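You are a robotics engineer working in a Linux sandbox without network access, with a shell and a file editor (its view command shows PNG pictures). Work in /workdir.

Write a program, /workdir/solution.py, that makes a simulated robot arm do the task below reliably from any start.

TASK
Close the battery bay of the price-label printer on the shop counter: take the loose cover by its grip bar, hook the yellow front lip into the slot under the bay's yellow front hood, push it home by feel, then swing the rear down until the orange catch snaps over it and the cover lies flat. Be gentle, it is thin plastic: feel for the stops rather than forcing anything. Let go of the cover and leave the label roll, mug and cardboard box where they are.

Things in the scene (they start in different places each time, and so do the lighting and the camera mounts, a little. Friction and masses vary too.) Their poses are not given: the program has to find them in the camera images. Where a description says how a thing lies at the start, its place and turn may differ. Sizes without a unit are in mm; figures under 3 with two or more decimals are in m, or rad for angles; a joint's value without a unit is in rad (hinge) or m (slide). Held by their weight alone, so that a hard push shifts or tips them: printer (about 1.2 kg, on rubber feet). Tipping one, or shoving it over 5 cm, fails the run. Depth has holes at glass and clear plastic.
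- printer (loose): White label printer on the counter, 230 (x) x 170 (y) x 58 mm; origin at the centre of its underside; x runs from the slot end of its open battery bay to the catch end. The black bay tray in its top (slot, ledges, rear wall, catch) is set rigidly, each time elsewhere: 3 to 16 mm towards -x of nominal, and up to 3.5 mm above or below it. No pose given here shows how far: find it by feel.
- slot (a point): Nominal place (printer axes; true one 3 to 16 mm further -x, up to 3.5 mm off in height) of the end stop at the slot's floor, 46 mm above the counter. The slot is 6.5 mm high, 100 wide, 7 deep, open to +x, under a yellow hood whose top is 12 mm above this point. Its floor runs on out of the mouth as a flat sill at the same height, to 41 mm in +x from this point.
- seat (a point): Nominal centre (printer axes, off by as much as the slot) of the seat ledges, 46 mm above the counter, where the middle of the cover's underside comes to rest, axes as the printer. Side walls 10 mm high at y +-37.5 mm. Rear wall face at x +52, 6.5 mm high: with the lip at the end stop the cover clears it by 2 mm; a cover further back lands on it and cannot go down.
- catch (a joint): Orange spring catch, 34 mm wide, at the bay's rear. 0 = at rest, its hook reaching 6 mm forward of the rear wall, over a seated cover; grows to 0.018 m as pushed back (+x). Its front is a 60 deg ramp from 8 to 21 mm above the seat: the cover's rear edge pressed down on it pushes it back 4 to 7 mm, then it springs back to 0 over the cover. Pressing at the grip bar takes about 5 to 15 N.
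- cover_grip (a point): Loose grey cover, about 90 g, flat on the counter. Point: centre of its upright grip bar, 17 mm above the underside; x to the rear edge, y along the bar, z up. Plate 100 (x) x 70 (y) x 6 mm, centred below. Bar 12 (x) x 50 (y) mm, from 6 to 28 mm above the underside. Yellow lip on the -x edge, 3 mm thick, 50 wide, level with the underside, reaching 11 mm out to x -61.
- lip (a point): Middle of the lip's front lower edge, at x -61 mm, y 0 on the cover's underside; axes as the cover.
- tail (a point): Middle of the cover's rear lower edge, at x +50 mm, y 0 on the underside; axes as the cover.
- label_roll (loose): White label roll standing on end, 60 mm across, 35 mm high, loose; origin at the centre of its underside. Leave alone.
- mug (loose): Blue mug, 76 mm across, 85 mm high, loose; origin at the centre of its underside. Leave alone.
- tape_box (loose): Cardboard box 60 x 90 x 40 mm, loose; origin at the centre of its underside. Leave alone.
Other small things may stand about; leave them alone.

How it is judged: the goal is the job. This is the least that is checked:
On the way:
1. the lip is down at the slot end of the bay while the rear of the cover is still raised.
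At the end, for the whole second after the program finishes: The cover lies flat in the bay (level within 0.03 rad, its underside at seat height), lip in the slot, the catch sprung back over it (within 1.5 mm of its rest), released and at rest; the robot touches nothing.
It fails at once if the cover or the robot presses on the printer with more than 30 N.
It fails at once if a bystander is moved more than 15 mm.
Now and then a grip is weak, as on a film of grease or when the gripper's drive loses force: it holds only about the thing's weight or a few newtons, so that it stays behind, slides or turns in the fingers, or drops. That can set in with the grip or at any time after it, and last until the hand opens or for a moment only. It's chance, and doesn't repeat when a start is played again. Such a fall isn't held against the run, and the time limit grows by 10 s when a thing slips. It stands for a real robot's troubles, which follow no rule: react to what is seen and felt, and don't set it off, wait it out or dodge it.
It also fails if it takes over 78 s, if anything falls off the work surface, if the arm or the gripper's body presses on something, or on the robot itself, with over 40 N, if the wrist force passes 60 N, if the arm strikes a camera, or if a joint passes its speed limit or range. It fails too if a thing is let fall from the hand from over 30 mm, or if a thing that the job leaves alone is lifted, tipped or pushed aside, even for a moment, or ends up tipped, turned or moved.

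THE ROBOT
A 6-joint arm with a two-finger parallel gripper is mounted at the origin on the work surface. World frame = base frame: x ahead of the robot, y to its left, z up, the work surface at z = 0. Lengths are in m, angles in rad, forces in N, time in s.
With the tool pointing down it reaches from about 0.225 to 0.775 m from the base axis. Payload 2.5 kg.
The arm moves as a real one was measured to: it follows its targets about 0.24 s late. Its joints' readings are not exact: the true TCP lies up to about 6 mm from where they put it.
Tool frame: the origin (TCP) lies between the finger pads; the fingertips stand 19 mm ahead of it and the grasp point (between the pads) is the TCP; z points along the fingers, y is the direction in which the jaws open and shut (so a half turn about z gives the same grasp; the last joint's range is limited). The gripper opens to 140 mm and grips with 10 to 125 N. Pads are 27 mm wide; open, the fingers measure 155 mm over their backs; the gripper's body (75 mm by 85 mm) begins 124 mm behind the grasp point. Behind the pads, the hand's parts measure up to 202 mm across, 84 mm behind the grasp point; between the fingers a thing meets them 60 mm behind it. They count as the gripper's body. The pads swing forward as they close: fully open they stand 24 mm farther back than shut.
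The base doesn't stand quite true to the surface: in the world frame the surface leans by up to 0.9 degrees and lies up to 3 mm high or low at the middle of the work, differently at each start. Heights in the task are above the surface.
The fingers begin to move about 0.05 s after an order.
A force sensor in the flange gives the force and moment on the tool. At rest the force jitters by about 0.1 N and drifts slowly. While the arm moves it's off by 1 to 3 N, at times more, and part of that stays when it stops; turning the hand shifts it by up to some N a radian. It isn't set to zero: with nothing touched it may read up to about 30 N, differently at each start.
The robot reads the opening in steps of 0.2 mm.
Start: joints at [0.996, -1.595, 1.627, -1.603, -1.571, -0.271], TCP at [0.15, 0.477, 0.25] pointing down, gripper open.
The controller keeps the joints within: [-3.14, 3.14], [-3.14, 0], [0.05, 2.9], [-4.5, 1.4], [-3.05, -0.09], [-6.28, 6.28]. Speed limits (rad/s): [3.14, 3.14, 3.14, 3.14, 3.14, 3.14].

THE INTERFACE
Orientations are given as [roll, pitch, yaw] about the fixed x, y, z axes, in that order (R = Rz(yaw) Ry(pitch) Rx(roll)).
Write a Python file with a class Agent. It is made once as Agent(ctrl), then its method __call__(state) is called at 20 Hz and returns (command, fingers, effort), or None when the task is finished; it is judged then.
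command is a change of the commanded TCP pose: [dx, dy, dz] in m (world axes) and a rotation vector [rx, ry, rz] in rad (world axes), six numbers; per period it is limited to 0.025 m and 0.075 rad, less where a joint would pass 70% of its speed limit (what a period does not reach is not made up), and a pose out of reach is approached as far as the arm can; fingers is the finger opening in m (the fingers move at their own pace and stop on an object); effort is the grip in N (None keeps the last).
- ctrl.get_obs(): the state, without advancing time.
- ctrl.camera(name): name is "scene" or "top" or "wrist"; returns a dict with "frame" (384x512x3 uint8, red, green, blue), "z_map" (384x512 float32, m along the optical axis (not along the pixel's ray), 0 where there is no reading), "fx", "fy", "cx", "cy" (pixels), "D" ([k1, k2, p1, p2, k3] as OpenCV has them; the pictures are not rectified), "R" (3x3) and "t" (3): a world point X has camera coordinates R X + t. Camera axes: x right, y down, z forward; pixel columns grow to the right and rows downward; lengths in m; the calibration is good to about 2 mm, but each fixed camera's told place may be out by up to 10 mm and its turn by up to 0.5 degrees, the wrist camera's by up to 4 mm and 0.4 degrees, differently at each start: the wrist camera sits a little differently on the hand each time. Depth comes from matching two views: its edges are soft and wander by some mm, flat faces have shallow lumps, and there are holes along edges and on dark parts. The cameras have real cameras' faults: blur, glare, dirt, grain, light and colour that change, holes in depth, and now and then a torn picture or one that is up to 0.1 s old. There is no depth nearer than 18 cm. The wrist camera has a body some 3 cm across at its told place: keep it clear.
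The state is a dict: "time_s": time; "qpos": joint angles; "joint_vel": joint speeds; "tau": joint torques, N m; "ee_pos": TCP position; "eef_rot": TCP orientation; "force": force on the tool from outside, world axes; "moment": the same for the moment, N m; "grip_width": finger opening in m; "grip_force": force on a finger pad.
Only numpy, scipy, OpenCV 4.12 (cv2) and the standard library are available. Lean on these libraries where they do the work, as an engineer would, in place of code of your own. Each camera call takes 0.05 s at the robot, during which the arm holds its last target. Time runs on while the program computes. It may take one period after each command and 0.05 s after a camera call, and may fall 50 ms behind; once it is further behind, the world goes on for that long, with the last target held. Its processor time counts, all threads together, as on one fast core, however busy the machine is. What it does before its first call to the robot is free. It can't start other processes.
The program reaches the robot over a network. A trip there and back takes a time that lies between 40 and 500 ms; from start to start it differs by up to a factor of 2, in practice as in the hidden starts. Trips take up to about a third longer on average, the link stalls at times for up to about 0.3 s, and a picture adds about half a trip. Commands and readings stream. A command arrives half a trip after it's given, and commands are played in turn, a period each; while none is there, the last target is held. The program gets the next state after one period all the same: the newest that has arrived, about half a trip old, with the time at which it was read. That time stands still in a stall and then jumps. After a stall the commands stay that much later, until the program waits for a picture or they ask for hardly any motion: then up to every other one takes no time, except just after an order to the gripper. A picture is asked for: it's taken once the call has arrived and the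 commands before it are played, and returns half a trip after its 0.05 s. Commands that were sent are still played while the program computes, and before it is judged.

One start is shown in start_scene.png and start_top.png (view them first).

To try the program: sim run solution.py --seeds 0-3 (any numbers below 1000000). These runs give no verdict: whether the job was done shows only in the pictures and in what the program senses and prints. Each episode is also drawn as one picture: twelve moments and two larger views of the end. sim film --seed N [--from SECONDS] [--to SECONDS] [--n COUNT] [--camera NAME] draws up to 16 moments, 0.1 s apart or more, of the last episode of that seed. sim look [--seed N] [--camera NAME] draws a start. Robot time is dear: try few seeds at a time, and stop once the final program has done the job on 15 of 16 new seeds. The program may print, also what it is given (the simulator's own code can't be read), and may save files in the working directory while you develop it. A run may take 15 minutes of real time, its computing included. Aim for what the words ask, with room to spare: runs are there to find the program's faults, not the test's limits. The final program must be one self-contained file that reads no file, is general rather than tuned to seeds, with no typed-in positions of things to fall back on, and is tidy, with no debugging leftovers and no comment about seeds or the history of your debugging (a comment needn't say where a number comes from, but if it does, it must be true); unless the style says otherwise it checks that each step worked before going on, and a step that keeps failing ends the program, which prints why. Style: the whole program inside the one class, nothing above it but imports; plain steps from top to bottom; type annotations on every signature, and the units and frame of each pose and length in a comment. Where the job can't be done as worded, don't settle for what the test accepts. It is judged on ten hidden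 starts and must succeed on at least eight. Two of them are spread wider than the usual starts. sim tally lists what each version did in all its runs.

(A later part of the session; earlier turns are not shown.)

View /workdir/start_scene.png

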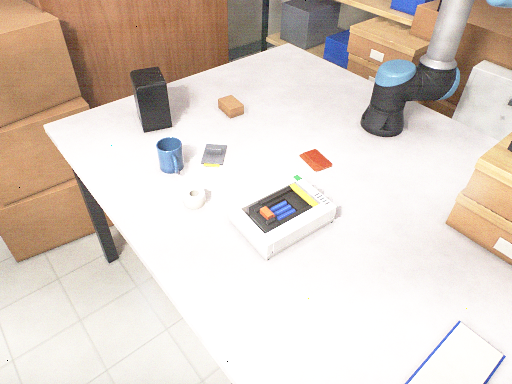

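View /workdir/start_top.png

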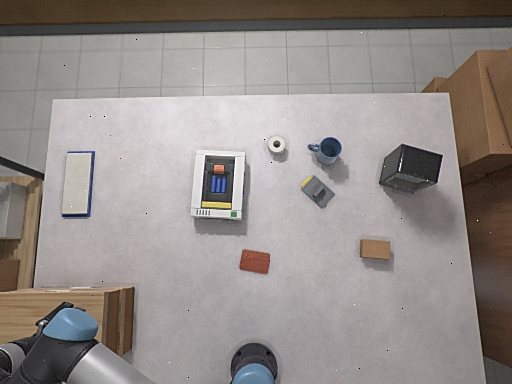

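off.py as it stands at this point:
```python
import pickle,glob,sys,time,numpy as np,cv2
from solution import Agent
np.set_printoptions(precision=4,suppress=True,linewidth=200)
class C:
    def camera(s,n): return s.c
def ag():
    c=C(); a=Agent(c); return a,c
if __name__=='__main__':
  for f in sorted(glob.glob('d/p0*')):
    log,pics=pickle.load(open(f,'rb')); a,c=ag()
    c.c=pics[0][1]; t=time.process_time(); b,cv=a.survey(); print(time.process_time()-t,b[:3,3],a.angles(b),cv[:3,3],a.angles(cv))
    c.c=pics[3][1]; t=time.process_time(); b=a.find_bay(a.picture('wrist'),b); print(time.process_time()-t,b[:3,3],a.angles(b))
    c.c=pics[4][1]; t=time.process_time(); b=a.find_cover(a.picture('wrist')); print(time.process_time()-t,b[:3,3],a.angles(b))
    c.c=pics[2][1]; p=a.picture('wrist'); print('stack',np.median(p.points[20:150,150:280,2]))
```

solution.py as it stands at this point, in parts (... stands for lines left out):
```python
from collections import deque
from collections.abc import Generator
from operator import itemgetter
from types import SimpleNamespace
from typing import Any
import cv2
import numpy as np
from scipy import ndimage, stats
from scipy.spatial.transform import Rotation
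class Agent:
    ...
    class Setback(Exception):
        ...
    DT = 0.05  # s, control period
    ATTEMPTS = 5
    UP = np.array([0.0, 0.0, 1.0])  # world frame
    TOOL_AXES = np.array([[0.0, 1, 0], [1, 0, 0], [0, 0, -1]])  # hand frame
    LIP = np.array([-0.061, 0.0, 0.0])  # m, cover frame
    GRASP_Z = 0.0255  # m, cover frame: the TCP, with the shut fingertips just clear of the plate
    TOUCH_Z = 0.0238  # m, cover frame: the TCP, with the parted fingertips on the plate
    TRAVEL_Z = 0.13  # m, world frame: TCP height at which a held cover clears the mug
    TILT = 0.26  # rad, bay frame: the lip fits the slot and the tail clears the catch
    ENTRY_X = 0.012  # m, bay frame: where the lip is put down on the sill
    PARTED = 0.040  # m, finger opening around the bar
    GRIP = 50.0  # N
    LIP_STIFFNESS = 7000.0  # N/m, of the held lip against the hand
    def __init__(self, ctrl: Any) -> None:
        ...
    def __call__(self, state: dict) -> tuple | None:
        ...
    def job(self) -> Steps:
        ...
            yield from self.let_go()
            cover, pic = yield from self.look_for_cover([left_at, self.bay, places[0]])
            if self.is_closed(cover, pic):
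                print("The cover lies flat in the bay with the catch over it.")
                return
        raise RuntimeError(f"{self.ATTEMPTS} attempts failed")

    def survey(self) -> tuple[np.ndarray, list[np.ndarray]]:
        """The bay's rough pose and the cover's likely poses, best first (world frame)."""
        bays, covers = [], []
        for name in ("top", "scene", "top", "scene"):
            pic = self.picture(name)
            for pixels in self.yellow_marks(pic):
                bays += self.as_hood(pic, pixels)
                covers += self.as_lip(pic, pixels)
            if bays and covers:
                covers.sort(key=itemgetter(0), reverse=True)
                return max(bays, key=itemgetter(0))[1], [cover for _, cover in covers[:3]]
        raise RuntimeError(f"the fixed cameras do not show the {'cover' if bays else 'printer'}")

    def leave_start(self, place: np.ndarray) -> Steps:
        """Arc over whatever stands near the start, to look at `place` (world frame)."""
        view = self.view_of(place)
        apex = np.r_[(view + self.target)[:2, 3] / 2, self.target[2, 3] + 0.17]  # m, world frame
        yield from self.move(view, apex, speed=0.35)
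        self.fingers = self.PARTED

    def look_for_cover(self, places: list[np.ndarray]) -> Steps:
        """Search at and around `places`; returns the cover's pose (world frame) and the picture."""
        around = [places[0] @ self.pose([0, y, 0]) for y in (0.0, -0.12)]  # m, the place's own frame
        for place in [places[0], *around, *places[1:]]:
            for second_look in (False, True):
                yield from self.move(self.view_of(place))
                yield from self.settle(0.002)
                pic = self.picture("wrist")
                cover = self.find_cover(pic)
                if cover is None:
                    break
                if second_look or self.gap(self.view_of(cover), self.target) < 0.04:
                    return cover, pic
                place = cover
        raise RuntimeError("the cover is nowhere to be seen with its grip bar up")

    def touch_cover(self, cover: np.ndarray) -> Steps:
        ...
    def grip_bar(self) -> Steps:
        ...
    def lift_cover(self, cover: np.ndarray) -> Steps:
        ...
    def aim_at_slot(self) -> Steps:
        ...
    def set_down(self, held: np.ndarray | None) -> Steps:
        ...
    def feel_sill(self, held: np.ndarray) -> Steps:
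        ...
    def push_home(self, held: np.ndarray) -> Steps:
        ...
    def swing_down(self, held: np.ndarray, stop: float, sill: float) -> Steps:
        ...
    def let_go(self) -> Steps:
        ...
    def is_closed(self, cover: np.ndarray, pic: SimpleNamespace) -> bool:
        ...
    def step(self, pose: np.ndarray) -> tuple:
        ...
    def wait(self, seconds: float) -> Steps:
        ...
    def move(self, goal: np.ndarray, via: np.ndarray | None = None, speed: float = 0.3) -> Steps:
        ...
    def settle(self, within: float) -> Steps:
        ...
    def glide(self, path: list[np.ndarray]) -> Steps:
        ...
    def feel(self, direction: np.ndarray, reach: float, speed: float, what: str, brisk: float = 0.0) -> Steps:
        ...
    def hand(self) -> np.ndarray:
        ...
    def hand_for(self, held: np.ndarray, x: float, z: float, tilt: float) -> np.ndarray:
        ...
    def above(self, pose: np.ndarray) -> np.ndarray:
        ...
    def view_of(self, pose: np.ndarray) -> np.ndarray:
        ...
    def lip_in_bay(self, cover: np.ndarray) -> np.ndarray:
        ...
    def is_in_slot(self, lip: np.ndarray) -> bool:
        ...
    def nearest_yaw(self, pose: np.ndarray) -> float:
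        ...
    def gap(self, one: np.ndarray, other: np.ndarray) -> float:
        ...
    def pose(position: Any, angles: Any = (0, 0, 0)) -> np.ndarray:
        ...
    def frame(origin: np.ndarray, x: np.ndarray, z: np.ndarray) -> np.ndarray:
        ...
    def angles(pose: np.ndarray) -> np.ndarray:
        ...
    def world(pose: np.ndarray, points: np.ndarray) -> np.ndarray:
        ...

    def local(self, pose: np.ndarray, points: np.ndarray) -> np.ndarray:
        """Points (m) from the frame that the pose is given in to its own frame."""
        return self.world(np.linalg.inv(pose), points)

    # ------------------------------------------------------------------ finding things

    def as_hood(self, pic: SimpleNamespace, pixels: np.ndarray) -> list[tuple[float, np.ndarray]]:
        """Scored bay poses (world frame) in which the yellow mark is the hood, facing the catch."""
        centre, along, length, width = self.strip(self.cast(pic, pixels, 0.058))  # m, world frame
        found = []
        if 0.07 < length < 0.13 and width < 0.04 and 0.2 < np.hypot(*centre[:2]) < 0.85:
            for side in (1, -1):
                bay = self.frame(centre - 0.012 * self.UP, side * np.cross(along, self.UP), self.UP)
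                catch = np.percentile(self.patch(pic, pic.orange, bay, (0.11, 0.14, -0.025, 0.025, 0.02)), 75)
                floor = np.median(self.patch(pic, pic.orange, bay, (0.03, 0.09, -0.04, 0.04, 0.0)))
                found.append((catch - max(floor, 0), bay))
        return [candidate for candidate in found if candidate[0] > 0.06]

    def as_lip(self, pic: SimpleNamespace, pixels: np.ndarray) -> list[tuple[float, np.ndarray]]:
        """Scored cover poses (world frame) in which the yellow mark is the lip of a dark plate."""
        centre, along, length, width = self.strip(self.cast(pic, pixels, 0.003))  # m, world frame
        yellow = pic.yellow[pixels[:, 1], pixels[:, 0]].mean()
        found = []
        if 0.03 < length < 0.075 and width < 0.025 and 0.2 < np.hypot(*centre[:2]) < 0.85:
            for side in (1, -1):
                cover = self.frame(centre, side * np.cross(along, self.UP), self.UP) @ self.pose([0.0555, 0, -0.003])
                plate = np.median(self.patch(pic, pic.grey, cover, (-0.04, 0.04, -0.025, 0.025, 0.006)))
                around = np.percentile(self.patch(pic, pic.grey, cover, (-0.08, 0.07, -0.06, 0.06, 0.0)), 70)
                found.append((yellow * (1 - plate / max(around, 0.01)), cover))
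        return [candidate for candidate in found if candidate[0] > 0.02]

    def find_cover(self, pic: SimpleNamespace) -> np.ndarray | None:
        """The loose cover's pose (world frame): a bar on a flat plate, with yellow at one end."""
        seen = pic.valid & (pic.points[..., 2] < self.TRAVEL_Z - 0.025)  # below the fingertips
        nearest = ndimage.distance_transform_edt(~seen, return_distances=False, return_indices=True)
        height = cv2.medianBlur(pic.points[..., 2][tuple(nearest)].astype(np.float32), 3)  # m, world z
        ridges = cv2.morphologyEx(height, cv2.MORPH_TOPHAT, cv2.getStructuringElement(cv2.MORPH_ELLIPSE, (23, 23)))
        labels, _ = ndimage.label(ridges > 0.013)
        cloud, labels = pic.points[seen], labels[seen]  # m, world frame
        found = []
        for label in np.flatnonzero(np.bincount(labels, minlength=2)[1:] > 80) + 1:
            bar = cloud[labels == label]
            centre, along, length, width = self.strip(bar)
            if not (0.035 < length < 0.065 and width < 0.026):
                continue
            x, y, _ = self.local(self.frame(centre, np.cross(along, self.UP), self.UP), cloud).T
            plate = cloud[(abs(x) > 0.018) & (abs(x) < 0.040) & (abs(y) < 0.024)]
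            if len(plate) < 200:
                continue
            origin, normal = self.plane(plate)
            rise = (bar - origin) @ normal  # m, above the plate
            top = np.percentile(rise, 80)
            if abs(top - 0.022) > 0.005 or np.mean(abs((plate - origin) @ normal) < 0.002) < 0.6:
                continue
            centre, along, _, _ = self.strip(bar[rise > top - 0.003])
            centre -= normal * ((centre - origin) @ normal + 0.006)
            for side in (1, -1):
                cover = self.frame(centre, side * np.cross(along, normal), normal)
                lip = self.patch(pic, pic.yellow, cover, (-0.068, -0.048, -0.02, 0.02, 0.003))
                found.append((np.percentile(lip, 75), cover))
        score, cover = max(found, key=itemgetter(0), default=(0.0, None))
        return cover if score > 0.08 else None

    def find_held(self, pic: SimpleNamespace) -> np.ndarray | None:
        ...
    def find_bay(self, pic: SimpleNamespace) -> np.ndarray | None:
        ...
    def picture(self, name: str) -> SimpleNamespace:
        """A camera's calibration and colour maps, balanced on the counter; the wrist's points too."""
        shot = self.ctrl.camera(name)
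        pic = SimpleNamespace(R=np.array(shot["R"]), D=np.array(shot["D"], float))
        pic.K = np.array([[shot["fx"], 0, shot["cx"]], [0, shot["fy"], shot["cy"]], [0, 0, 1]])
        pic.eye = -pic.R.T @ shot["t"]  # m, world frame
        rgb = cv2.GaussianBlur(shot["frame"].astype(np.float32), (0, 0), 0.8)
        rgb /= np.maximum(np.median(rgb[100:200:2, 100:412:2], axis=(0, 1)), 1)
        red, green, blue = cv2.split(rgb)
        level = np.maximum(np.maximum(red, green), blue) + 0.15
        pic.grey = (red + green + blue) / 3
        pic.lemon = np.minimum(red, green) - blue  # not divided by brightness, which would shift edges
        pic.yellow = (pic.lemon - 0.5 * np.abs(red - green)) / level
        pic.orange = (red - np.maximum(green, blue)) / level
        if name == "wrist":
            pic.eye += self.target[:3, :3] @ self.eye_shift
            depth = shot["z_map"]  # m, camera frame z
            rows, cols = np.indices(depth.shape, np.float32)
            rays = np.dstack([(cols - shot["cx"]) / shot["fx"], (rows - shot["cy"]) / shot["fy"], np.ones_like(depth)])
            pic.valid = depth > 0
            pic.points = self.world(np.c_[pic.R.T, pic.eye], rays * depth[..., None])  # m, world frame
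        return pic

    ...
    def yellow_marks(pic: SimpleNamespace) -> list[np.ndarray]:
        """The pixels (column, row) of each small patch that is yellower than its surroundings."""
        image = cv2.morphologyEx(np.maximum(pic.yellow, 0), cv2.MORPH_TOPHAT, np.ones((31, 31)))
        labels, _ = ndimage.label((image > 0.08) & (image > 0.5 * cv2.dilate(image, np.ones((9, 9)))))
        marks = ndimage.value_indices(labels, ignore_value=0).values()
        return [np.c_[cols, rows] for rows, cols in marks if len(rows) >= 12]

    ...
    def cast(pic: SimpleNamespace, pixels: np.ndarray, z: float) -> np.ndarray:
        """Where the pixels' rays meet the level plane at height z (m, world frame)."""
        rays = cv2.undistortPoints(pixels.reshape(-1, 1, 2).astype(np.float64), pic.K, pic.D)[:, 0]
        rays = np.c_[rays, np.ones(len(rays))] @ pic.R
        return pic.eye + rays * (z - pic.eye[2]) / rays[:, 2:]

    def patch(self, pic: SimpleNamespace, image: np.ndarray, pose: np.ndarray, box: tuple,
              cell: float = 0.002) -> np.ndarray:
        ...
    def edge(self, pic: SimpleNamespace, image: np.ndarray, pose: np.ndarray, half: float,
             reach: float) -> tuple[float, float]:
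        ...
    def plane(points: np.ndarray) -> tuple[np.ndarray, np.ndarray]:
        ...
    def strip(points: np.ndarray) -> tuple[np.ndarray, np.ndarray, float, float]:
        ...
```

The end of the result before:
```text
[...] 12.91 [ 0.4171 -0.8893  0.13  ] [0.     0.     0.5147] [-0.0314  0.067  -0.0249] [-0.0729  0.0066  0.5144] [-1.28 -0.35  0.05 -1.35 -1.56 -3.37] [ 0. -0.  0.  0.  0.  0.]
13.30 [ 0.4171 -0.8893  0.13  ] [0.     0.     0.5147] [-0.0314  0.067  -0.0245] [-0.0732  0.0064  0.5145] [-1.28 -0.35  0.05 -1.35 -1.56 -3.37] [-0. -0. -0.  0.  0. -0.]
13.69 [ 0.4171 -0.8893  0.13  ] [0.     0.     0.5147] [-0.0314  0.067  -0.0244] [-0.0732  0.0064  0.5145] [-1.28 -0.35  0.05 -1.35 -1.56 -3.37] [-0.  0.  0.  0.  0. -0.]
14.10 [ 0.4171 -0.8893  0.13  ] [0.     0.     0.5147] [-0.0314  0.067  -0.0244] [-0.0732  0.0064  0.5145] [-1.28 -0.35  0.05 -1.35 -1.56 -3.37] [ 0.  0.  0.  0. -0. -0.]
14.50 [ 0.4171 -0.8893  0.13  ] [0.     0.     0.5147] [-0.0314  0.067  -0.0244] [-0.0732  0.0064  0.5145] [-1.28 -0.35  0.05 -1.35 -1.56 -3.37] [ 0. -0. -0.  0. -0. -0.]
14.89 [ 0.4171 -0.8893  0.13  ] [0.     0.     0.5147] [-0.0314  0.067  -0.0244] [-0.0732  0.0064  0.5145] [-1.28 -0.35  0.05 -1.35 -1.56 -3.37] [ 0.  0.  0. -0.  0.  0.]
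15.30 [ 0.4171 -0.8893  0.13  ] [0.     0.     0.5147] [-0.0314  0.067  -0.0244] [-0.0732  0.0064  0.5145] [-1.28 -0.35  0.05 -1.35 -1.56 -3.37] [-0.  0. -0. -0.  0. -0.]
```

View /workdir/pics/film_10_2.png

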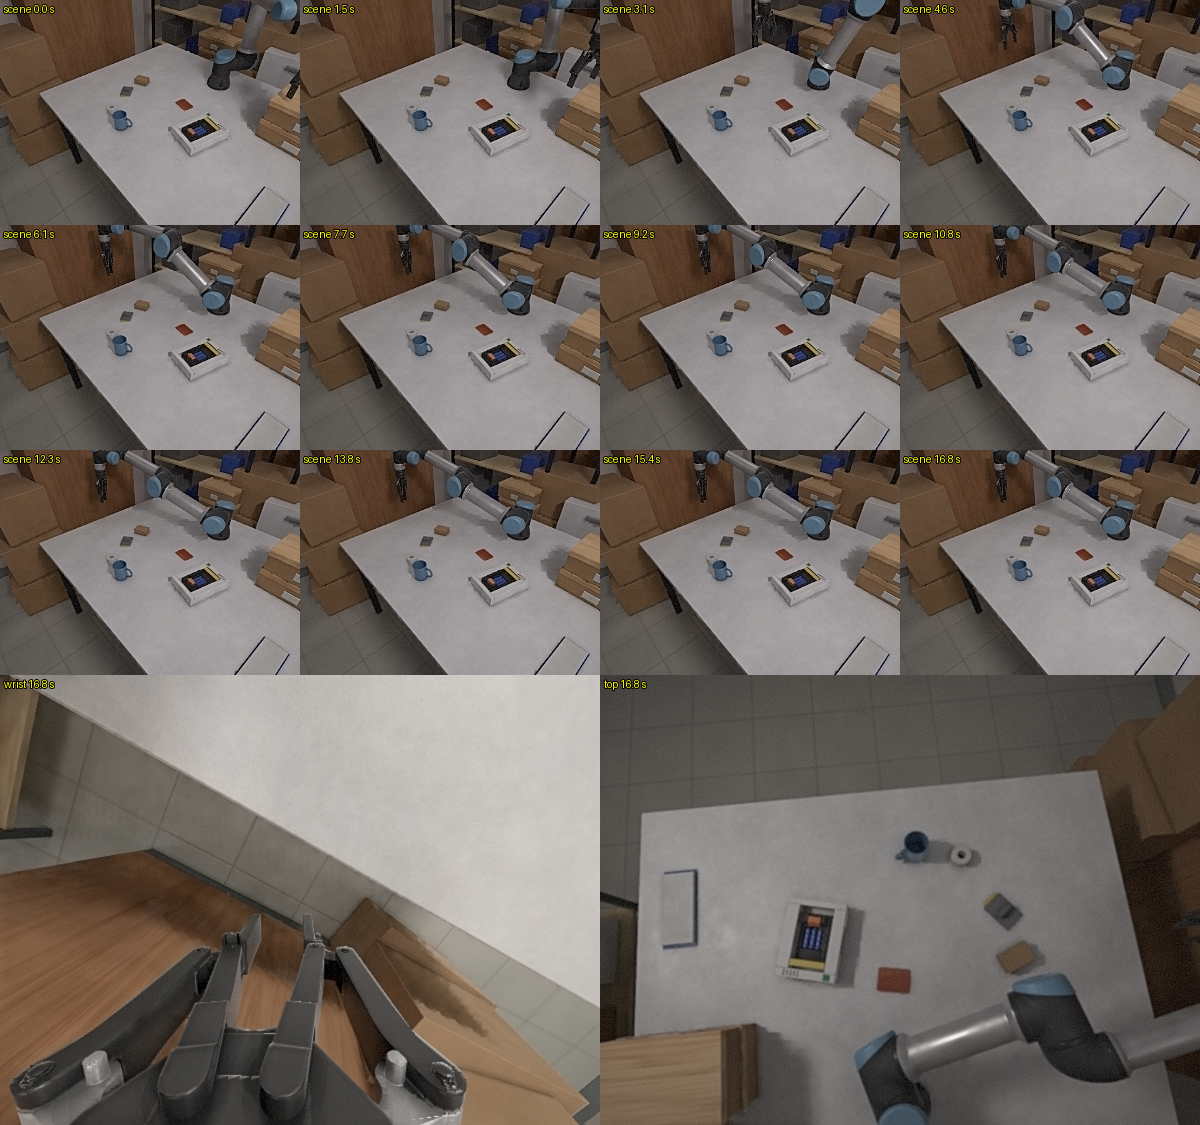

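```bash
cd /workdir; python3 - <<'E'
s=open('solution.py').read()
s=s.replace("""            for pixels in self.yellow_marks(pic):
                bays +=""","""            for pixels in self.yellow_marks(pic):
                if not self.is_on_counter(pic, pixels):
                    continue
                bays +=""")
s=s.replace(""" and 0.2 < np.hypot(*centre[:2]) < 0.85:""",":")
s=s.replace("""    def as_hood(""","""    def is_on_counter(self, pic: SimpleNamespace, pixels: np.ndarray) -> bool:
        \"\"\"Whether the mark is within reach, among surroundings at about the counter's height.\"\"\"
        centre = self.cast(pic, pixels, 0.0).mean(axis=0)  # m, world frame
        if not 0.2 < np.hypot(*centre[:2]) < 0.83:
            return False
        column, row = pixels.mean(axis=0).astype(int)
        around = np.s_[max(row - 20, 0):row + 20, max(column - 20, 0):column + 20]
        heights = pic.points[around][pic.valid[around], 2]  # m, world frame
        return len(heights) == 0 or bool((np.abs(np.percentile(heights, [15, 50]) - 0.02) < 0.07).all())

    def as_hood(""")
s=s.replace("""                plate = np.median(self.patch(pic, pic.grey, cover, (-0.04, 0.04, -0.025, 0.025, 0.006)))
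""","""                plate, tint = (np.median(self.patch(pic, image, cover, (-0.04, 0.04, -0.025, 0.025, 0.006)))
                               for image in (pic.grey, pic.orange))
""").replace("(yellow * (1 - plate / max(around, 0.01)), cover)","((yellow - 2 * max(tint, 0)) * max(1 - plate / max(around, 0.01), 0), cover)")
old=s[s.index("""        if name == "wrist":\n"""):s.index("        return pic\n")]
s=s.replace(old,"""        if name == "wrist":
            pic.eye += self.target[:3, :3] @ self.eye_shift
        # The wrist lens does not distort, and the fixed cameras' points serve only as rough heights.
        depth = shot["z_map"]  # m, camera frame z
        rows, cols = np.indices(depth.shape, np.float32)
        rays = cv2.merge([(cols - shot["cx"]) / shot["fx"], (rows - shot["cy"]) / shot["fy"], np.ones_like(rows)])
        pic.valid = depth > 0
        pic.points = self.world(np.c_[pic.R.T, pic.eye], rays * depth[..., None])  # m, world frame
""").replace("colour maps, balanced on the counter; the wrist's points too.","3D points, and its colour maps balanced on the counter.").replace("A camera's calibration and 3D","A camera's calibration, its 3D")
s=s.replace("""rays = cv2.merge([(cols - shot["cx"]) / shot["fx"], (rows - shot["cy"]) / shot["fy"], np.ones_like(rows)])""","""rays = np.dstack([(cols - shot["cx"]) / shot["fx"], (rows - shot["cy"]) / shot["fy"], np.ones_like(rows)])""")
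open('solution.py','w').write(s)
E
mkdir -p L; for s in $(seq 100 159); do p=$(sim look --seed $s --camera top | cut -d' ' -f2); mv $p L/$s.png; done
cat > sv.py <<'E'
from off import *
a,c=ag(); ref=pickle.load(open('d/r_2154471.pkl','rb'))[1][0][1]
def cands(s):
    c.c=s; p=a.picture('top'); B,Cv=[],[]
    for px in a.yellow_marks(p):
        if a.is_on_counter(p,px): B+=a.as_hood(p,px); Cv+=a.as_lip(p,px)
    return p,sorted(B,key=lambda x:-x[0]),sorted(Cv,key=lambda x:-x[0])
def pr(n,B,Cv): print(n,[(round(float(s),2),*b[:2,3].round(2).tolist(),round(float(a.angles(b)[2]),2)) for s,b in B],[(round(float(s),3),*b[:2,3].round(2).tolist()) for s,b in Cv])
for f in sorted(glob.glob('d/p0*')):
    pr('scene',*cands(pickle.load(open(f,'rb'))[1][1][1])[1:])
for f in sorted(glob.glob('d/r_*')): pr(f,*cands(pickle.load(open(f,'rb'))[1][0][1])[1:])
ims=[]
for f in sorted(glob.glob('L/*.png')):
    s=dict(ref); im=cv2.imread(f); s['frame']=im[...,::-1].copy(); s['z_map']=ref['z_map']*0
    p,B,Cv=cands(s); pr(f,B,Cv)
    for L,col in((B,(0,0,255)),(Cv,(0,255,0))):
        if L:
            q=cv2.projectPoints(a.world(L[0][1],np.array([[-.03,0,0],[.05,0,0.]])),cv2.Rodrigues(p.R)[0],ref['t'],p.K,p.D)[0].reshape(2,2).astype(int); cv2.arrowedLine(im,tuple(q[0]),tuple(q[1]),col,1,tipLength=.3)
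    im=im[110:290,150:410].copy(); cv2.putText(im,f[2:5],(2,12),0,.4,(0,0,255)); ims.append(im)
cv2.imwrite('m.png',np.vstack([np.hstack(ims[i:i+6]) for i in range(0,60,6)]))
E
python3 sv.py
```

View /workdir/m.png

```text
scene [(0.43, 0.51, 0.09, -2.82), (0.35, 0.51, 0.09, 0.33)] [(0.144, 0.5, -0.3)]
scene [(0.34, 0.54, 0.11, -0.29), (0.07, -0.43, -0.4, 2.13)] [(0.101, 0.62, -0.15)]
d/r_2153159.pkl [(0.19, 0.56, 0.12, -0.31)] [(0.098, 0.64, -0.15)]
d/r_2153184.pkl [(0.34, 0.49, 0.09, 0.32)] [(0.109, 0.47, -0.29)]
d/r_2154471.pkl [(0.19, 0.56, 0.12, -0.31)] [(0.098, 0.64, -0.15)]
d/r_2154477.pkl [(0.34, 0.49, 0.09, 0.32)] [(0.109, 0.47, -0.29)]
d/r_2159328.pkl [(0.33, 0.42, 0.24, -0.23)] [(0.125, 0.52, -0.36)]
d/r_2159659.pkl [(0.35, 0.56, 0.07, -0.13)] [(0.09, 0.58, -0.18)]
d/r_2159674.pkl [(0.29, 0.43, 0.01, 0.08)] [(0.073, 0.57, -0.37), (0.028, 0.53, -0.01), (0.027, 0.35, -0.5)]
d/r_2159722.pkl [(0.36, 0.54, 0.11, -0.26)] [(0.032, 0.52, -0.22)]
L/100.png [(0.35, 0.43, 0.12, -0.28)] [(0.117, 0.52, -0.26), (0.112, 0.01, -0.85)]
L/101.png [(0.37, 0.49, 0.12, 0.04)] [(0.088, 0.56, -0.15)]
L/102.png [(0.33, 0.59, 0.27, -0.1)] [(0.087, 0.56, -0.2)]
L/103.png [(0.33, 0.55, 0.06, 0.24)] [(0.097, 0.4, -0.31)]
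L/104.png [(0.35, 0.51, 0.14, -0.25)] [(0.109, 0.62, -0.14)]
L/105.png [(0.26, 0.5, 0.22, -0.03)] [(0.103, 0.52, -0.26)]
L/106.png [(0.35, 0.53, 0.19, -0.06)] [(0.101, -0.06, -0.71), (0.088, 0.46, -0.17)]
L/107.png [(0.34, 0.44, 0.12, 0.15)] [(0.089, 0.42, -0.21)]
L/108.png [(0.23, 0.48, 0.12, -0.16)] [(0.094, 0.48, -0.24), (0.024, 0.16, 0.63)]
L/109.png [(0.33, 0.45, 0.2, -0.13)] [(0.103, 0.52, -0.15)]
L/110.png [(0.31, 0.49, 0.1, -0.03)] [(0.08, 0.51, -0.12)]
L/111.png [(0.35, 0.57, 0.02, 0.09)] [(0.097, 0.45, -0.24), (0.025, 0.16, 0.66)]
L/112.png [(0.27, 0.54, 0.21, -0.33)] [(0.12, 0.55, -0.25), (0.099, 0.11, -0.86), (0.027, 0.12, 0.4)]
L/113.png [(0.35, 0.52, -0.01, 0.01)] [(0.087, 0.51, -0.27)]
L/114.png [(0.37, 0.66, -0.02, 0.11)] [(0.133, 0.39, -0.32), (0.027, 0.1, 0.79)]
L/115.png [(0.22, 0.47, 0.13, 0.22)] [(0.118, 0.16, 0.82), (0.089, 0.56, -0.35), (0.039, 0.12, 0.58)]
L/116.png [(0.31, 0.56, 0.16, 0.32)] [(0.064, 0.45, -0.1)]
L/117.png [(0.37, 0.49, -0.02, 3.06), (0.33, 0.49, -0.02, -0.08)] [(0.074, 0.57, -0.35)]
L/118.png [(0.23, 0.5, 0.22, -0.17)] [(0.066, 0.59, -0.29), (0.037, 0.16, 0.54)]
L/119.png [(0.35, 0.46, 0.1, -0.24)] [(0.095, 0.5, -0.18)]
L/120.png [(0.34, 0.44, 0.18, 0.11)] [(0.14, 0.13, 0.84)]
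L/121.png [(0.33, 0.46, 0.11, 0.1)] [(0.137, 0.39, -0.28), (0.045, 0.06, 0.57)]
L/122.png [(0.26, 0.5, 0.13, -0.17)] [(0.107, 0.52, -0.31)]
L/123.png [(0.26, 0.62, 0.19, -0.19)] [(0.048, 0.61, -0.14)]
L/124.png [(0.35, 0.6, 0.12, 0.16)] [(0.094, 0.58, -0.31)]
L/125.png [(0.27, 0.64, 0.21, -0.19)] [(0.084, 0.55, -0.12)]
L/126.png [(0.29, 0.56, 0.12, 0.32)] [(0.046, 0.66, -0.12)]
L/127.png [(0.28, 0.52, 0.16, 0.31)] [(0.066, 0.49, -0.18)]
L/128.png [(0.35, 0.64, 0.2, -0.08)] [(0.091, 0.52, -0.22)]
L/129.png [(0.36, 0.56, 0.18, 0.28)] [(0.072, 0.51, -0.3)]
L/130.png [(0.34, 0.41, 0.21, -0.04)] [(0.103, 0.52, -0.2)]
L/131.png [(0.35, 0.44, 0.18, -0.23)] [(0.106, -0.05, -0.83), (0.1, 0.59, -0.17)]
L/132.png [(0.31, 0.57, 0.22, 0.27)] [(0.112, 0.44, -0.27)]
L/133.png [(0.36, 0.62, 0.21, -0.09)] [(0.104, 0.6, -0.11), (0.039, 0.22, 0.61), (0.034, 0.25, 0.63)]
L/134.png [(0.35, 0.61, 0.04, 0.19)] [(0.065, 0.55, -0.18)]
L/135.png [(0.35, 0.52, 0.17, 0.34)] [(0.103, 0.49, -0.24)]
L/136.png [(0.33, 0.51, 0.07, -0.08)] [(0.065, 0.52, -0.25)]
L/137.png [(0.23, 0.6, -0.02, 0.09)] [(0.106, 0.52, -0.27), (0.05, 0.63, -0.3)]
L/138.png [(0.35, 0.47, 0.09, 0.29)] [(0.091, 0.63, -0.31)]
L/139.png [(0.32, 0.4, 0.26, -0.31)] [(0.055, 0.57, -0.29)]
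L/140.png [(0.25, 0.47, 0.29, -0.19)] [(0.056, 0.57, -0.19)]
L/141.png [(0.31, 0.43, 0.25, -0.33)] [(0.095, 0.56, -0.3)]
L/142.png [(0.34, 0.49, 0.03, 0.31)] [(0.108, 0.59, -0.17), (0.044, 0.17, 0.63)]
L/143.png [(0.31, 0.46, 0.21, 0.11)] [(0.096, 0.48, -0.28)]
L/144.png [(0.2, 0.44, 0.2, -0.26)] [(0.09, 0.61, -0.11), (0.047, 0.05, 0.79), (0.022, 0.3, 0.46)]
L/145.png [(0.33, 0.59, 0.2, -0.21)] [(0.102, 0.56, -0.22), (0.02, 0.15, 0.64)]
L/146.png [(0.28, 0.46, 0.19, 0.03)] [(0.084, 0.59, -0.22)]
L/147.png [(0.33, 0.48, 0.07, 0.02)] [(0.081, 0.52, -0.15)]
L/148.png [(0.32, 0.49, 0.21, 0.11)] [(0.061, 0.42, -0.31)]
L/149.png [(0.34, 0.42, 0.15, 0.09)] [(0.122, 0.01, -0.85), (0.106, 0.22, 0.83), (0.079, 0.53, -0.17)]
L/150.png [(0.32, 0.57, 0.09, -0.14)] [(0.075, 0.46, -0.32), (0.026, 0.21, 0.66), (0.021, 0.18, 0.59)]
L/151.png [(0.28, 0.6, -0.01, 0.09)] [(0.088, 0.48, -0.12)]
L/152.png [(0.34, 0.51, 0.17, 0.04)] [(0.07, 0.56, -0.28)]
L/153.png [(0.34, 0.52, 0.06, 0.22)] [(0.126, 0.57, -0.24)]
L/154.png [(0.35, 0.54, 0.25, -0.16)] [(0.128, 0.54, -0.22)]
L/155.png [(0.35, 0.41, 0.1, 0.16)] [(0.104, 0.04, -0.85), (0.087, 0.44, -0.26), (0.022, 0.01, -0.79)]
L/156.png [(0.32, 0.58, 0.08, -0.25)] [(0.069, 0.59, -0.15)]
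L/157.png [(0.33, 0.48, 0.29, -0.06)] [(0.088, 0.42, -0.27)]
L/158.png [(0.23, 0.48, 0.16, 0.02)] [(0.09, 0.56, -0.12)]
L/159.png [(0.34, 0.59, 0.16, -0.24)] [(0.077, 0.43, -0.22)]
```

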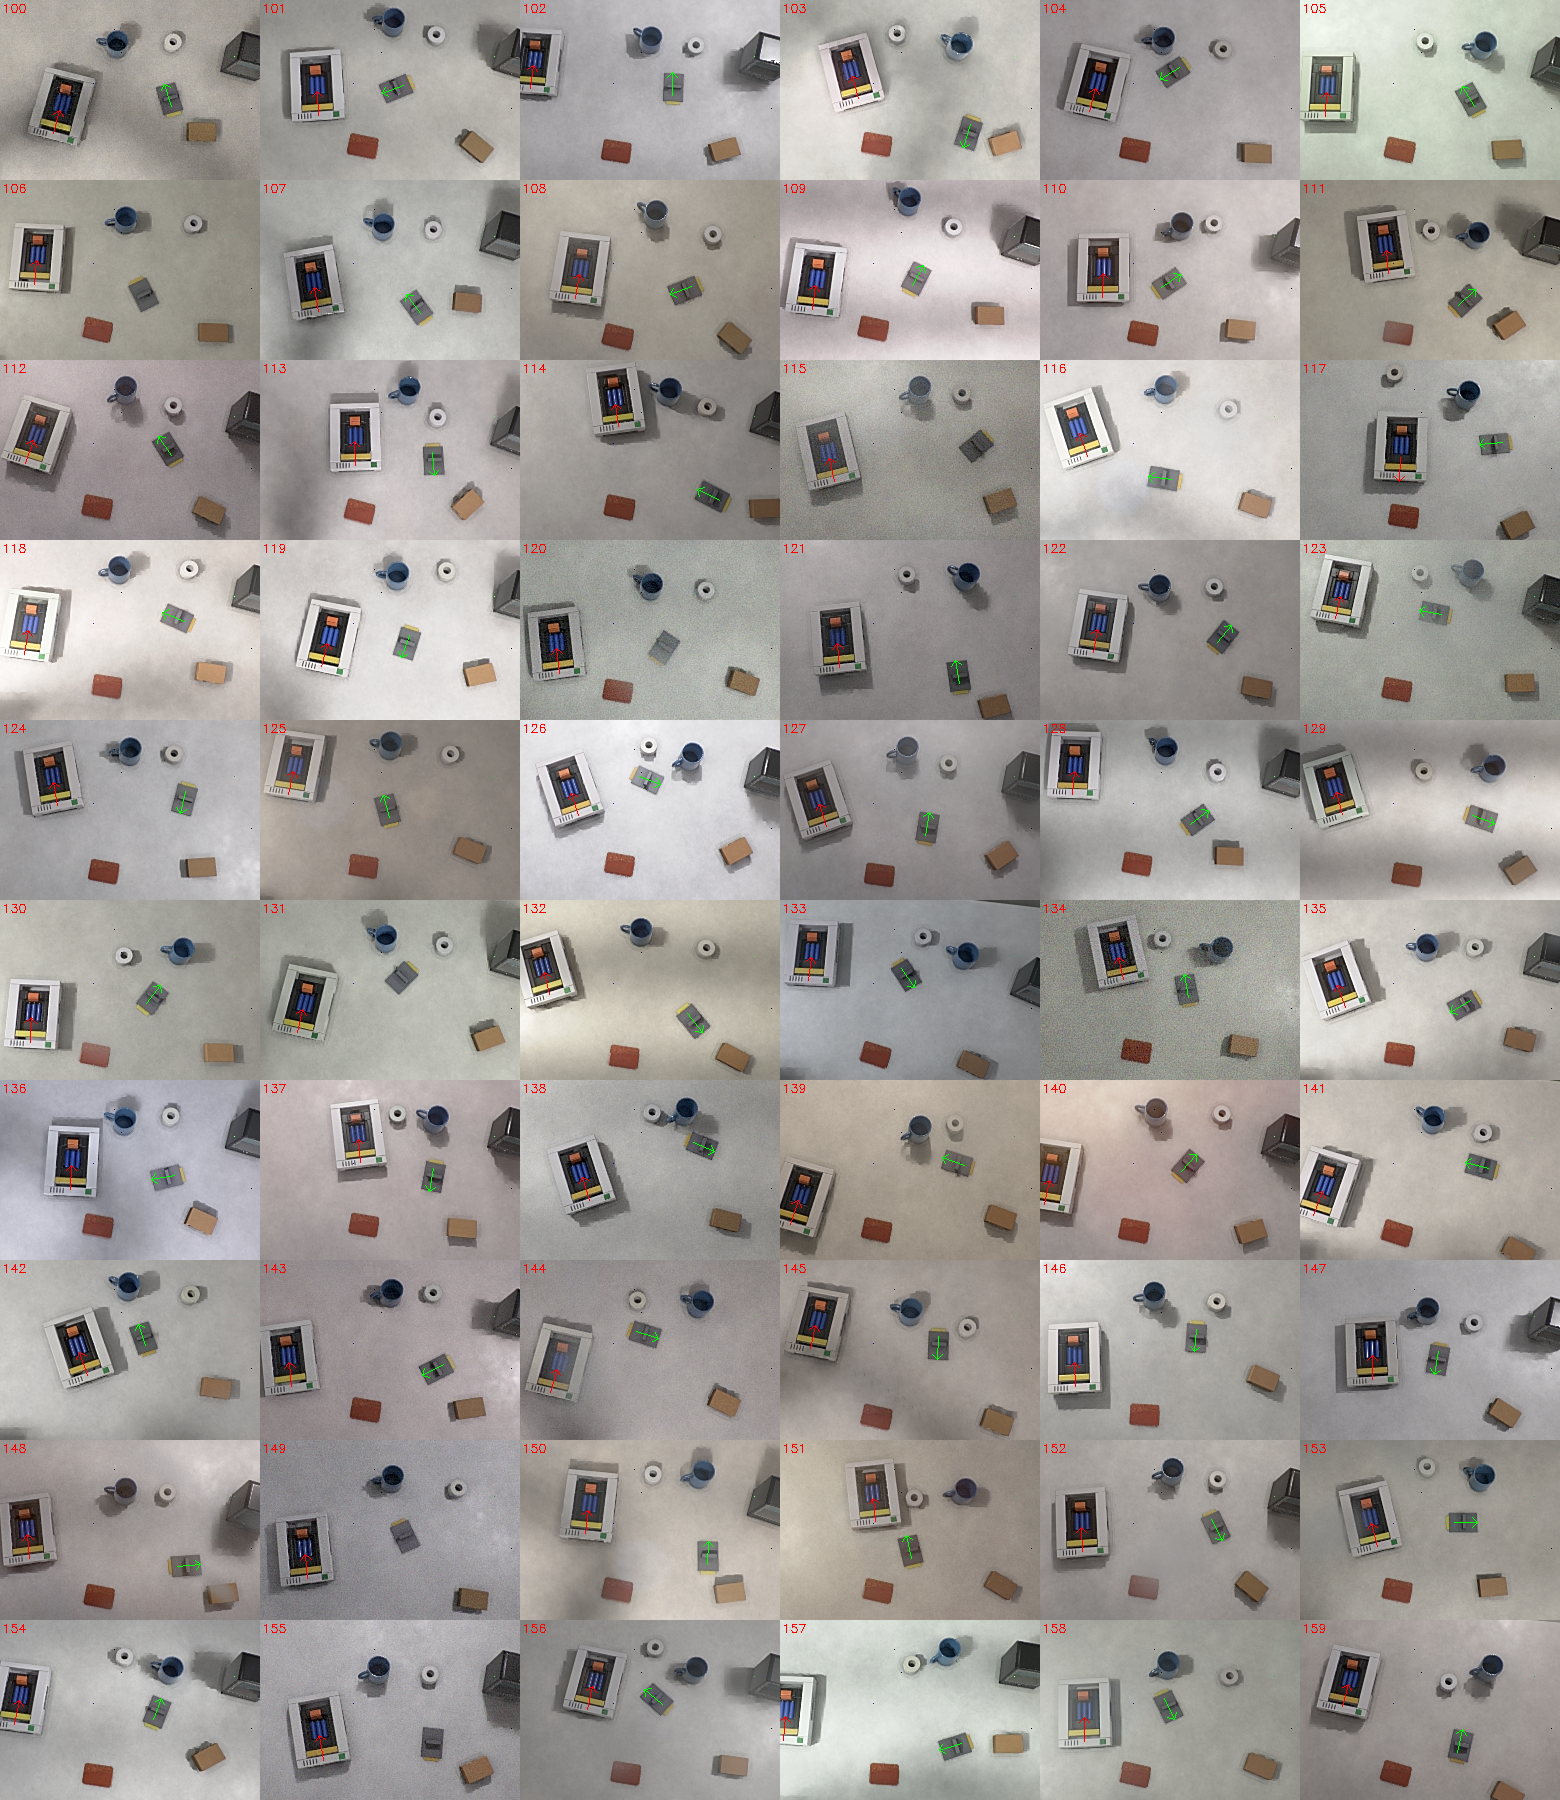

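```bash
cd /workdir; python3 - <<'E'
s=open('solution.py').read()
old=s[s.index("    def survey("):s.index("    def look_for_cover(")]
s=s.replace(old,'''    def survey(self) -> tuple[np.ndarray, list[np.ndarray]]:
        """The bay's rough pose and the cover's likely poses, best first (world frame)."""
        bays, covers = [], []
        for _ in range(3):
            for name in ("top", "scene"):
                pic = self.picture(name)
                for pixels in self.yellow_marks(pic):
                    if self.is_on_counter(pic, pixels):
                        bays += self.as_hood(pic, pixels)
                        covers += self.as_lip(pic, pixels)
            if bays and covers:
                return self.vote(bays)[0], self.vote(covers)[:3]
        raise RuntimeError(f"the fixed cameras do not show the {'cover' if bays else 'printer'}")

    def leave_start(self, place: np.ndarray) -> Steps:
        """Arc over whatever stands near the start, to look at `place` (world frame)."""
        start, view = self.target, self.view_of(place)  # hand poses, world frame
        apex = np.r_[(start + view)[:2, 3] / 2, start[2, 3] + 0.17]  # m, world frame
        for command in self.move(view, apex, speed=0.35):
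            if self.gap(self.hand(), start) > 0.2:  # the fingers grow longer as they shut
                self.fingers = self.PARTED
            yield command
        self.fingers = self.PARTED

''')
old=s[s.index("    def as_hood("):s.index("    def find_cover(")]
s=s.replace(old,'''    def as_hood(self, pic: SimpleNamespace, pixels: np.ndarray) -> list[tuple[float, np.ndarray]]:
        """Scored bay poses (world frame) in which the mark is the hood of a dark bay with a catch."""
        centre, along, length, width = self.strip(self.cast(pic, pixels, 0.058))  # m, world frame
        found = []
        if 0.07 < length < 0.13 and width < 0.04:
            for side in (1, -1):
                bay = self.frame(centre - 0.012 * self.UP, side * np.cross(along, self.UP), self.UP)
                catch = np.percentile(self.patch(pic, pic.orange, bay, (0.11, 0.14, -0.025, 0.025, 0.02)), 75)
                floor = np.median(self.patch(pic, pic.grey, bay, (0.03, 0.09, -0.04, 0.04, 0.0)))
                rim = np.percentile(self.patch(pic, pic.grey, bay, (0.03, 0.09, -0.08, 0.08, 0.012)), 85)
                found.append((max(catch, 0) * (1 - floor / max(rim, 0.01)), bay))
        return [candidate for candidate in found if candidate[0] > 0.03]

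    def as_lip(self, pic: SimpleNamespace, pixels: np.ndarray) -> list[tuple[float, np.ndarray]]:
        """Scored cover poses (world frame) in which the mark is the lip of a grey plate on the counter."""
        centre, along, length, width = self.strip(self.cast(pic, pixels, 0.003))  # m, world frame
        yellow = pic.yellow[pixels[:, 1], pixels[:, 0]].mean()
        found = []
        if 0.03 < length < 0.075 and width < 0.025:
            for side in (1, -1):
                cover = self.frame(centre, side * np.cross(along, self.UP), self.UP) @ self.pose([0.0555, 0, -0.003])
                plate_box, wide_box = (-0.04, 0.04, -0.025, 0.025, 0.006), (-0.09, 0.08, -0.07, 0.07, 0.0)
                plate = np.median(self.patch(pic, pic.grey, cover, plate_box))
                counter = np.percentile(self.patch(pic, pic.grey, cover, wide_box), 60)
                tint = np.percentile(self.patch(pic, pic.orange, cover, wide_box), 80)
                if counter > max(plate, 0.4) and tint < 0.08:
                    found.append((yellow * (1 - plate / counter), cover))
        return [candidate for candidate in found if candidate[0] > 0.008]

    def vote(self, found: list[tuple[float, np.ndarray]]) -> list[np.ndarray]:
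        """The distinct poses (world frame), best first; like poses add up their scores."""
        ranked = []
        for score, pose in found:
            like = [entry for entry in ranked if self.gap(entry[1], pose) < 0.05]  # m
            if like:
                like[0][0] += score
            else:
                ranked.append([score, pose])
        return [pose for _, pose in sorted(ranked, key=itemgetter(0), reverse=True)]

''')
s=s.replace("(image > 0.08) & (image > 0.5","(image > 0.05) & (image > 0.5")
open('solution.py','w').write(s)
E
python3 sv.py | cut -c1-200
```

```text
scene [(0.23, 0.51, 0.09, 0.33), (0.04, 0.51, 0.09, -2.82)] [(0.146, 0.5, -0.3)]
scene [(0.23, 0.54, 0.11, -0.29)] [(0.101, 0.62, -0.15)]
d/r_2153159.pkl [(0.07, 0.56, 0.12, -0.31)] [(0.098, 0.64, -0.15)]
d/r_2153184.pkl [(0.24, 0.49, 0.09, 0.32)] [(0.109, 0.47, -0.29)]
d/r_2154471.pkl [(0.07, 0.56, 0.12, -0.31)] [(0.098, 0.64, -0.15)]
d/r_2154477.pkl [(0.24, 0.49, 0.09, 0.32)] [(0.109, 0.47, -0.29)]
d/r_2159328.pkl [(0.24, 0.42, 0.24, -0.23)] [(0.126, 0.52, -0.36)]
d/r_2159659.pkl [(0.23, 0.56, 0.07, -0.13)] [(0.09, 0.58, -0.18)]
d/r_2159674.pkl [(0.2, 0.43, 0.01, 0.08)] [(0.074, 0.57, -0.37), (0.017, 0.58, -0.06)]
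d/r_2159722.pkl [(0.27, 0.54, 0.11, -0.26)] [(0.079, 0.52, -0.22)]
L/100.png [(0.26, 0.43, 0.12, -0.28)] [(0.115, 0.52, -0.26), (0.016, 0.06, 0.76)]
L/101.png [(0.28, 0.49, 0.12, 0.04)] [(0.088, 0.56, -0.15)]
L/102.png [(0.24, 0.59, 0.27, -0.1), (0.05, 0.26, -0.69, -1.55)] [(0.087, 0.56, -0.2)]
L/103.png [(0.22, 0.55, 0.06, 0.24)] [(0.097, 0.4, -0.31)]
L/104.png [(0.28, 0.51, 0.14, -0.25)] [(0.109, 0.62, -0.14)]
L/105.png [(0.15, 0.5, 0.22, -0.03), (0.1, 0.12, 0.43, -0.17)] [(0.104, 0.52, -0.26)]
L/106.png [(0.25, 0.53, 0.19, -0.06), (0.05, 0.01, -0.77, 0.09), (0.05, 0.08, -0.68, -1.65)] [(0.088, 0.46, -0.17)]
L/107.png [(0.27, 0.44, 0.12, 0.15), (0.07, 0.06, -0.75, 0.3)] [(0.089, 0.42, -0.21)]
L/108.png [(0.14, 0.48, 0.12, -0.16)] [(0.094, 0.48, -0.24), (0.015, 0.17, 0.63)]
L/109.png [(0.24, 0.45, 0.2, -0.13)] [(0.102, 0.52, -0.15)]
L/110.png [(0.21, 0.49, 0.1, -0.03), (0.06, 0.11, 0.41, -0.21)] [(0.086, 0.51, -0.12)]
L/111.png [(0.26, 0.57, 0.02, 0.09)] [(0.097, 0.45, -0.24)]
L/112.png [(0.17, 0.54, 0.21, -0.33)] [(0.12, 0.55, -0.25), (0.02, 0.65, 0.18)]
L/113.png [(0.26, 0.52, -0.01, 0.01)] [(0.087, 0.51, -0.27)]
L/114.png [(0.27, 0.66, -0.02, 0.11)] [(0.134, 0.39, -0.32), (0.029, 0.14, 0.6)]
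L/115.png [(0.12, 0.47, 0.13, 0.22)] [(0.09, 0.56, -0.35)]
L/116.png [(0.19, 0.56, 0.16, 0.32)] [(0.064, 0.45, -0.1), (0.015, 0.06, 0.78)]
L/117.png [(0.25, 0.49, -0.02, -0.08), (0.14, 0.49, -0.02, 3.06)] [(0.075, 0.57, -0.35)]
L/118.png [(0.13, 0.5, 0.22, -0.17)] [(0.066, 0.59, -0.29), (0.008, 0.1, 0.72)]
L/119.png [(0.26, 0.46, 0.1, -0.24)] [(0.095, 0.5, -0.18), (0.01, 0.01, 0.45)]
L/120.png [(0.26, 0.44, 0.18, 0.11)] [(0.027, 0.49, -0.17)]
L/121.png [(0.23, 0.46, 0.11, 0.1), (0.18, 0.12, -0.78, 0.26)] [(0.137, 0.39, -0.28)]
L/122.png [(0.17, 0.5, 0.13, -0.17)] [(0.108, 0.52, -0.31)]
L/123.png [(0.16, 0.62, 0.19, -0.19), (0.06, 0.18, -0.69, -1.82), (0.04, 0.14, 0.47, -0.37)] [(0.048, 0.61, -0.14)]
L/124.png [(0.26, 0.6, 0.12, 0.16), (0.03, 0.08, 0.43, -0.06)] [(0.094, 0.58, -0.31)]
L/125.png [(0.15, 0.64, 0.21, -0.19)] [(0.084, 0.55, -0.12), (0.029, 0.08, 0.79)]
L/126.png [(0.19, 0.56, 0.12, 0.32)] [(0.046, 0.66, -0.12)]
L/127.png [(0.19, 0.52, 0.16, 0.31)] [(0.066, 0.49, -0.18)]
L/128.png [(0.25, 0.64, 0.2, -0.08)] [(0.09, 0.52, -0.22)]
L/129.png [(0.25, 0.56, 0.18, 0.28)] [(0.071, 0.51, -0.3)]
L/130.png [(0.24, 0.41, 0.21, -0.04)] [(0.103, 0.52, -0.2)]
L/131.png [(0.27, 0.44, 0.18, -0.23)] [(0.101, 0.59, -0.17)]
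L/132.png [(0.21, 0.57, 0.22, 0.27)] [(0.112, 0.44, -0.27)]
L/133.png [(0.25, 0.62, 0.21, -0.09)] [(0.105, 0.6, -0.11)]
L/134.png [(0.26, 0.61, 0.04, 0.19)] [(0.065, 0.55, -0.18)]
L/135.png [(0.25, 0.52, 0.17, 0.34)] [(0.103, 0.49, -0.24)]
L/136.png [(0.25, 0.51, 0.07, -0.08), (0.03, 0.22, -0.7, -1.61)] [(0.066, 0.52, -0.25), (0.055, -0.04, 0.42)]
L/137.png [(0.14, 0.6, -0.02, 0.09), (0.06, 0.14, 0.38, -0.33)] [(0.107, 0.52, -0.27), (0.05, 0.63, -0.3)]
L/138.png [(0.25, 0.47, 0.09, 0.29)] [(0.09, 0.63, -0.31)]
L/139.png [(0.24, 0.4, 0.26, -0.31)] [(0.056, 0.57, -0.29), (0.022, 0.15, 0.59)]
L/140.png [(0.17, 0.47, 0.29, -0.19)] [(0.094, 0.57, -0.19), (0.019, 0.12, 0.6)]
L/141.png [(0.22, 0.43, 0.25, -0.33), (0.06, 0.28, 0.44, 1.45)] [(0.095, 0.56, -0.3)]
L/142.png [(0.25, 0.49, 0.03, 0.31)] [(0.108, 0.59, -0.17)]
L/143.png [(0.24, 0.46, 0.21, 0.11)] [(0.097, 0.48, -0.28)]
L/144.png [(0.13, 0.16, -0.77, 0.55), (0.08, 0.44, 0.2, -0.26), (0.07, 0.25, 0.43, 2.94)] [(0.091, 0.61, -0.11)]
L/145.png [(0.23, 0.59, 0.2, -0.21)] [(0.102, 0.56, -0.22)]
L/146.png [(0.18, 0.46, 0.19, 0.03)] [(0.084, 0.59, -0.22)]
L/147.png [(0.23, 0.48, 0.07, 0.02)] [(0.081, 0.52, -0.15)]
L/148.png [(0.22, 0.49, 0.21, 0.11)] [(0.072, 0.42, -0.31), (0.01, 0.33, -0.4)]
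L/149.png [(0.26, 0.42, 0.15, 0.09)] [(0.079, 0.53, -0.17)]
L/150.png [(0.2, 0.57, 0.09, -0.14)] [(0.075, 0.46, -0.32), (0.009, 0.04, 0.49)]
L/151.png [(0.16, 0.6, -0.01, 0.09)] [(0.108, 0.48, -0.12)]
L/152.png [(0.25, 0.51, 0.17, 0.04)] [(0.07, 0.56, -0.28), (0.011, 0.14, 0.56)]
L/153.png [(0.2, 0.52, 0.06, 0.22)] [(0.126, 0.57, -0.24)]
L/154.png [(0.26, 0.54, 0.25, -0.16)] [(0.127, 0.54, -0.22)]
L/155.png [(0.26, 0.41, 0.1, 0.16)] [(0.088, 0.44, -0.26)]
L/156.png [(0.2, 0.58, 0.08, -0.25)] [(0.069, 0.59, -0.15)]
L/157.png [(0.19, 0.48, 0.29, -0.06), (0.04, 0.06, 0.36, -0.22)] [(0.087, 0.42, -0.27)]
L/158.png [(0.11, 0.48, 0.16, 0.02)] [(0.091, 0.56, -0.12), (0.011, 0.67, -0.07)]
L/159.png [(0.26, 0.59, 0.16, -0.24)] [(0.077, 0.43, -0.22)]
```

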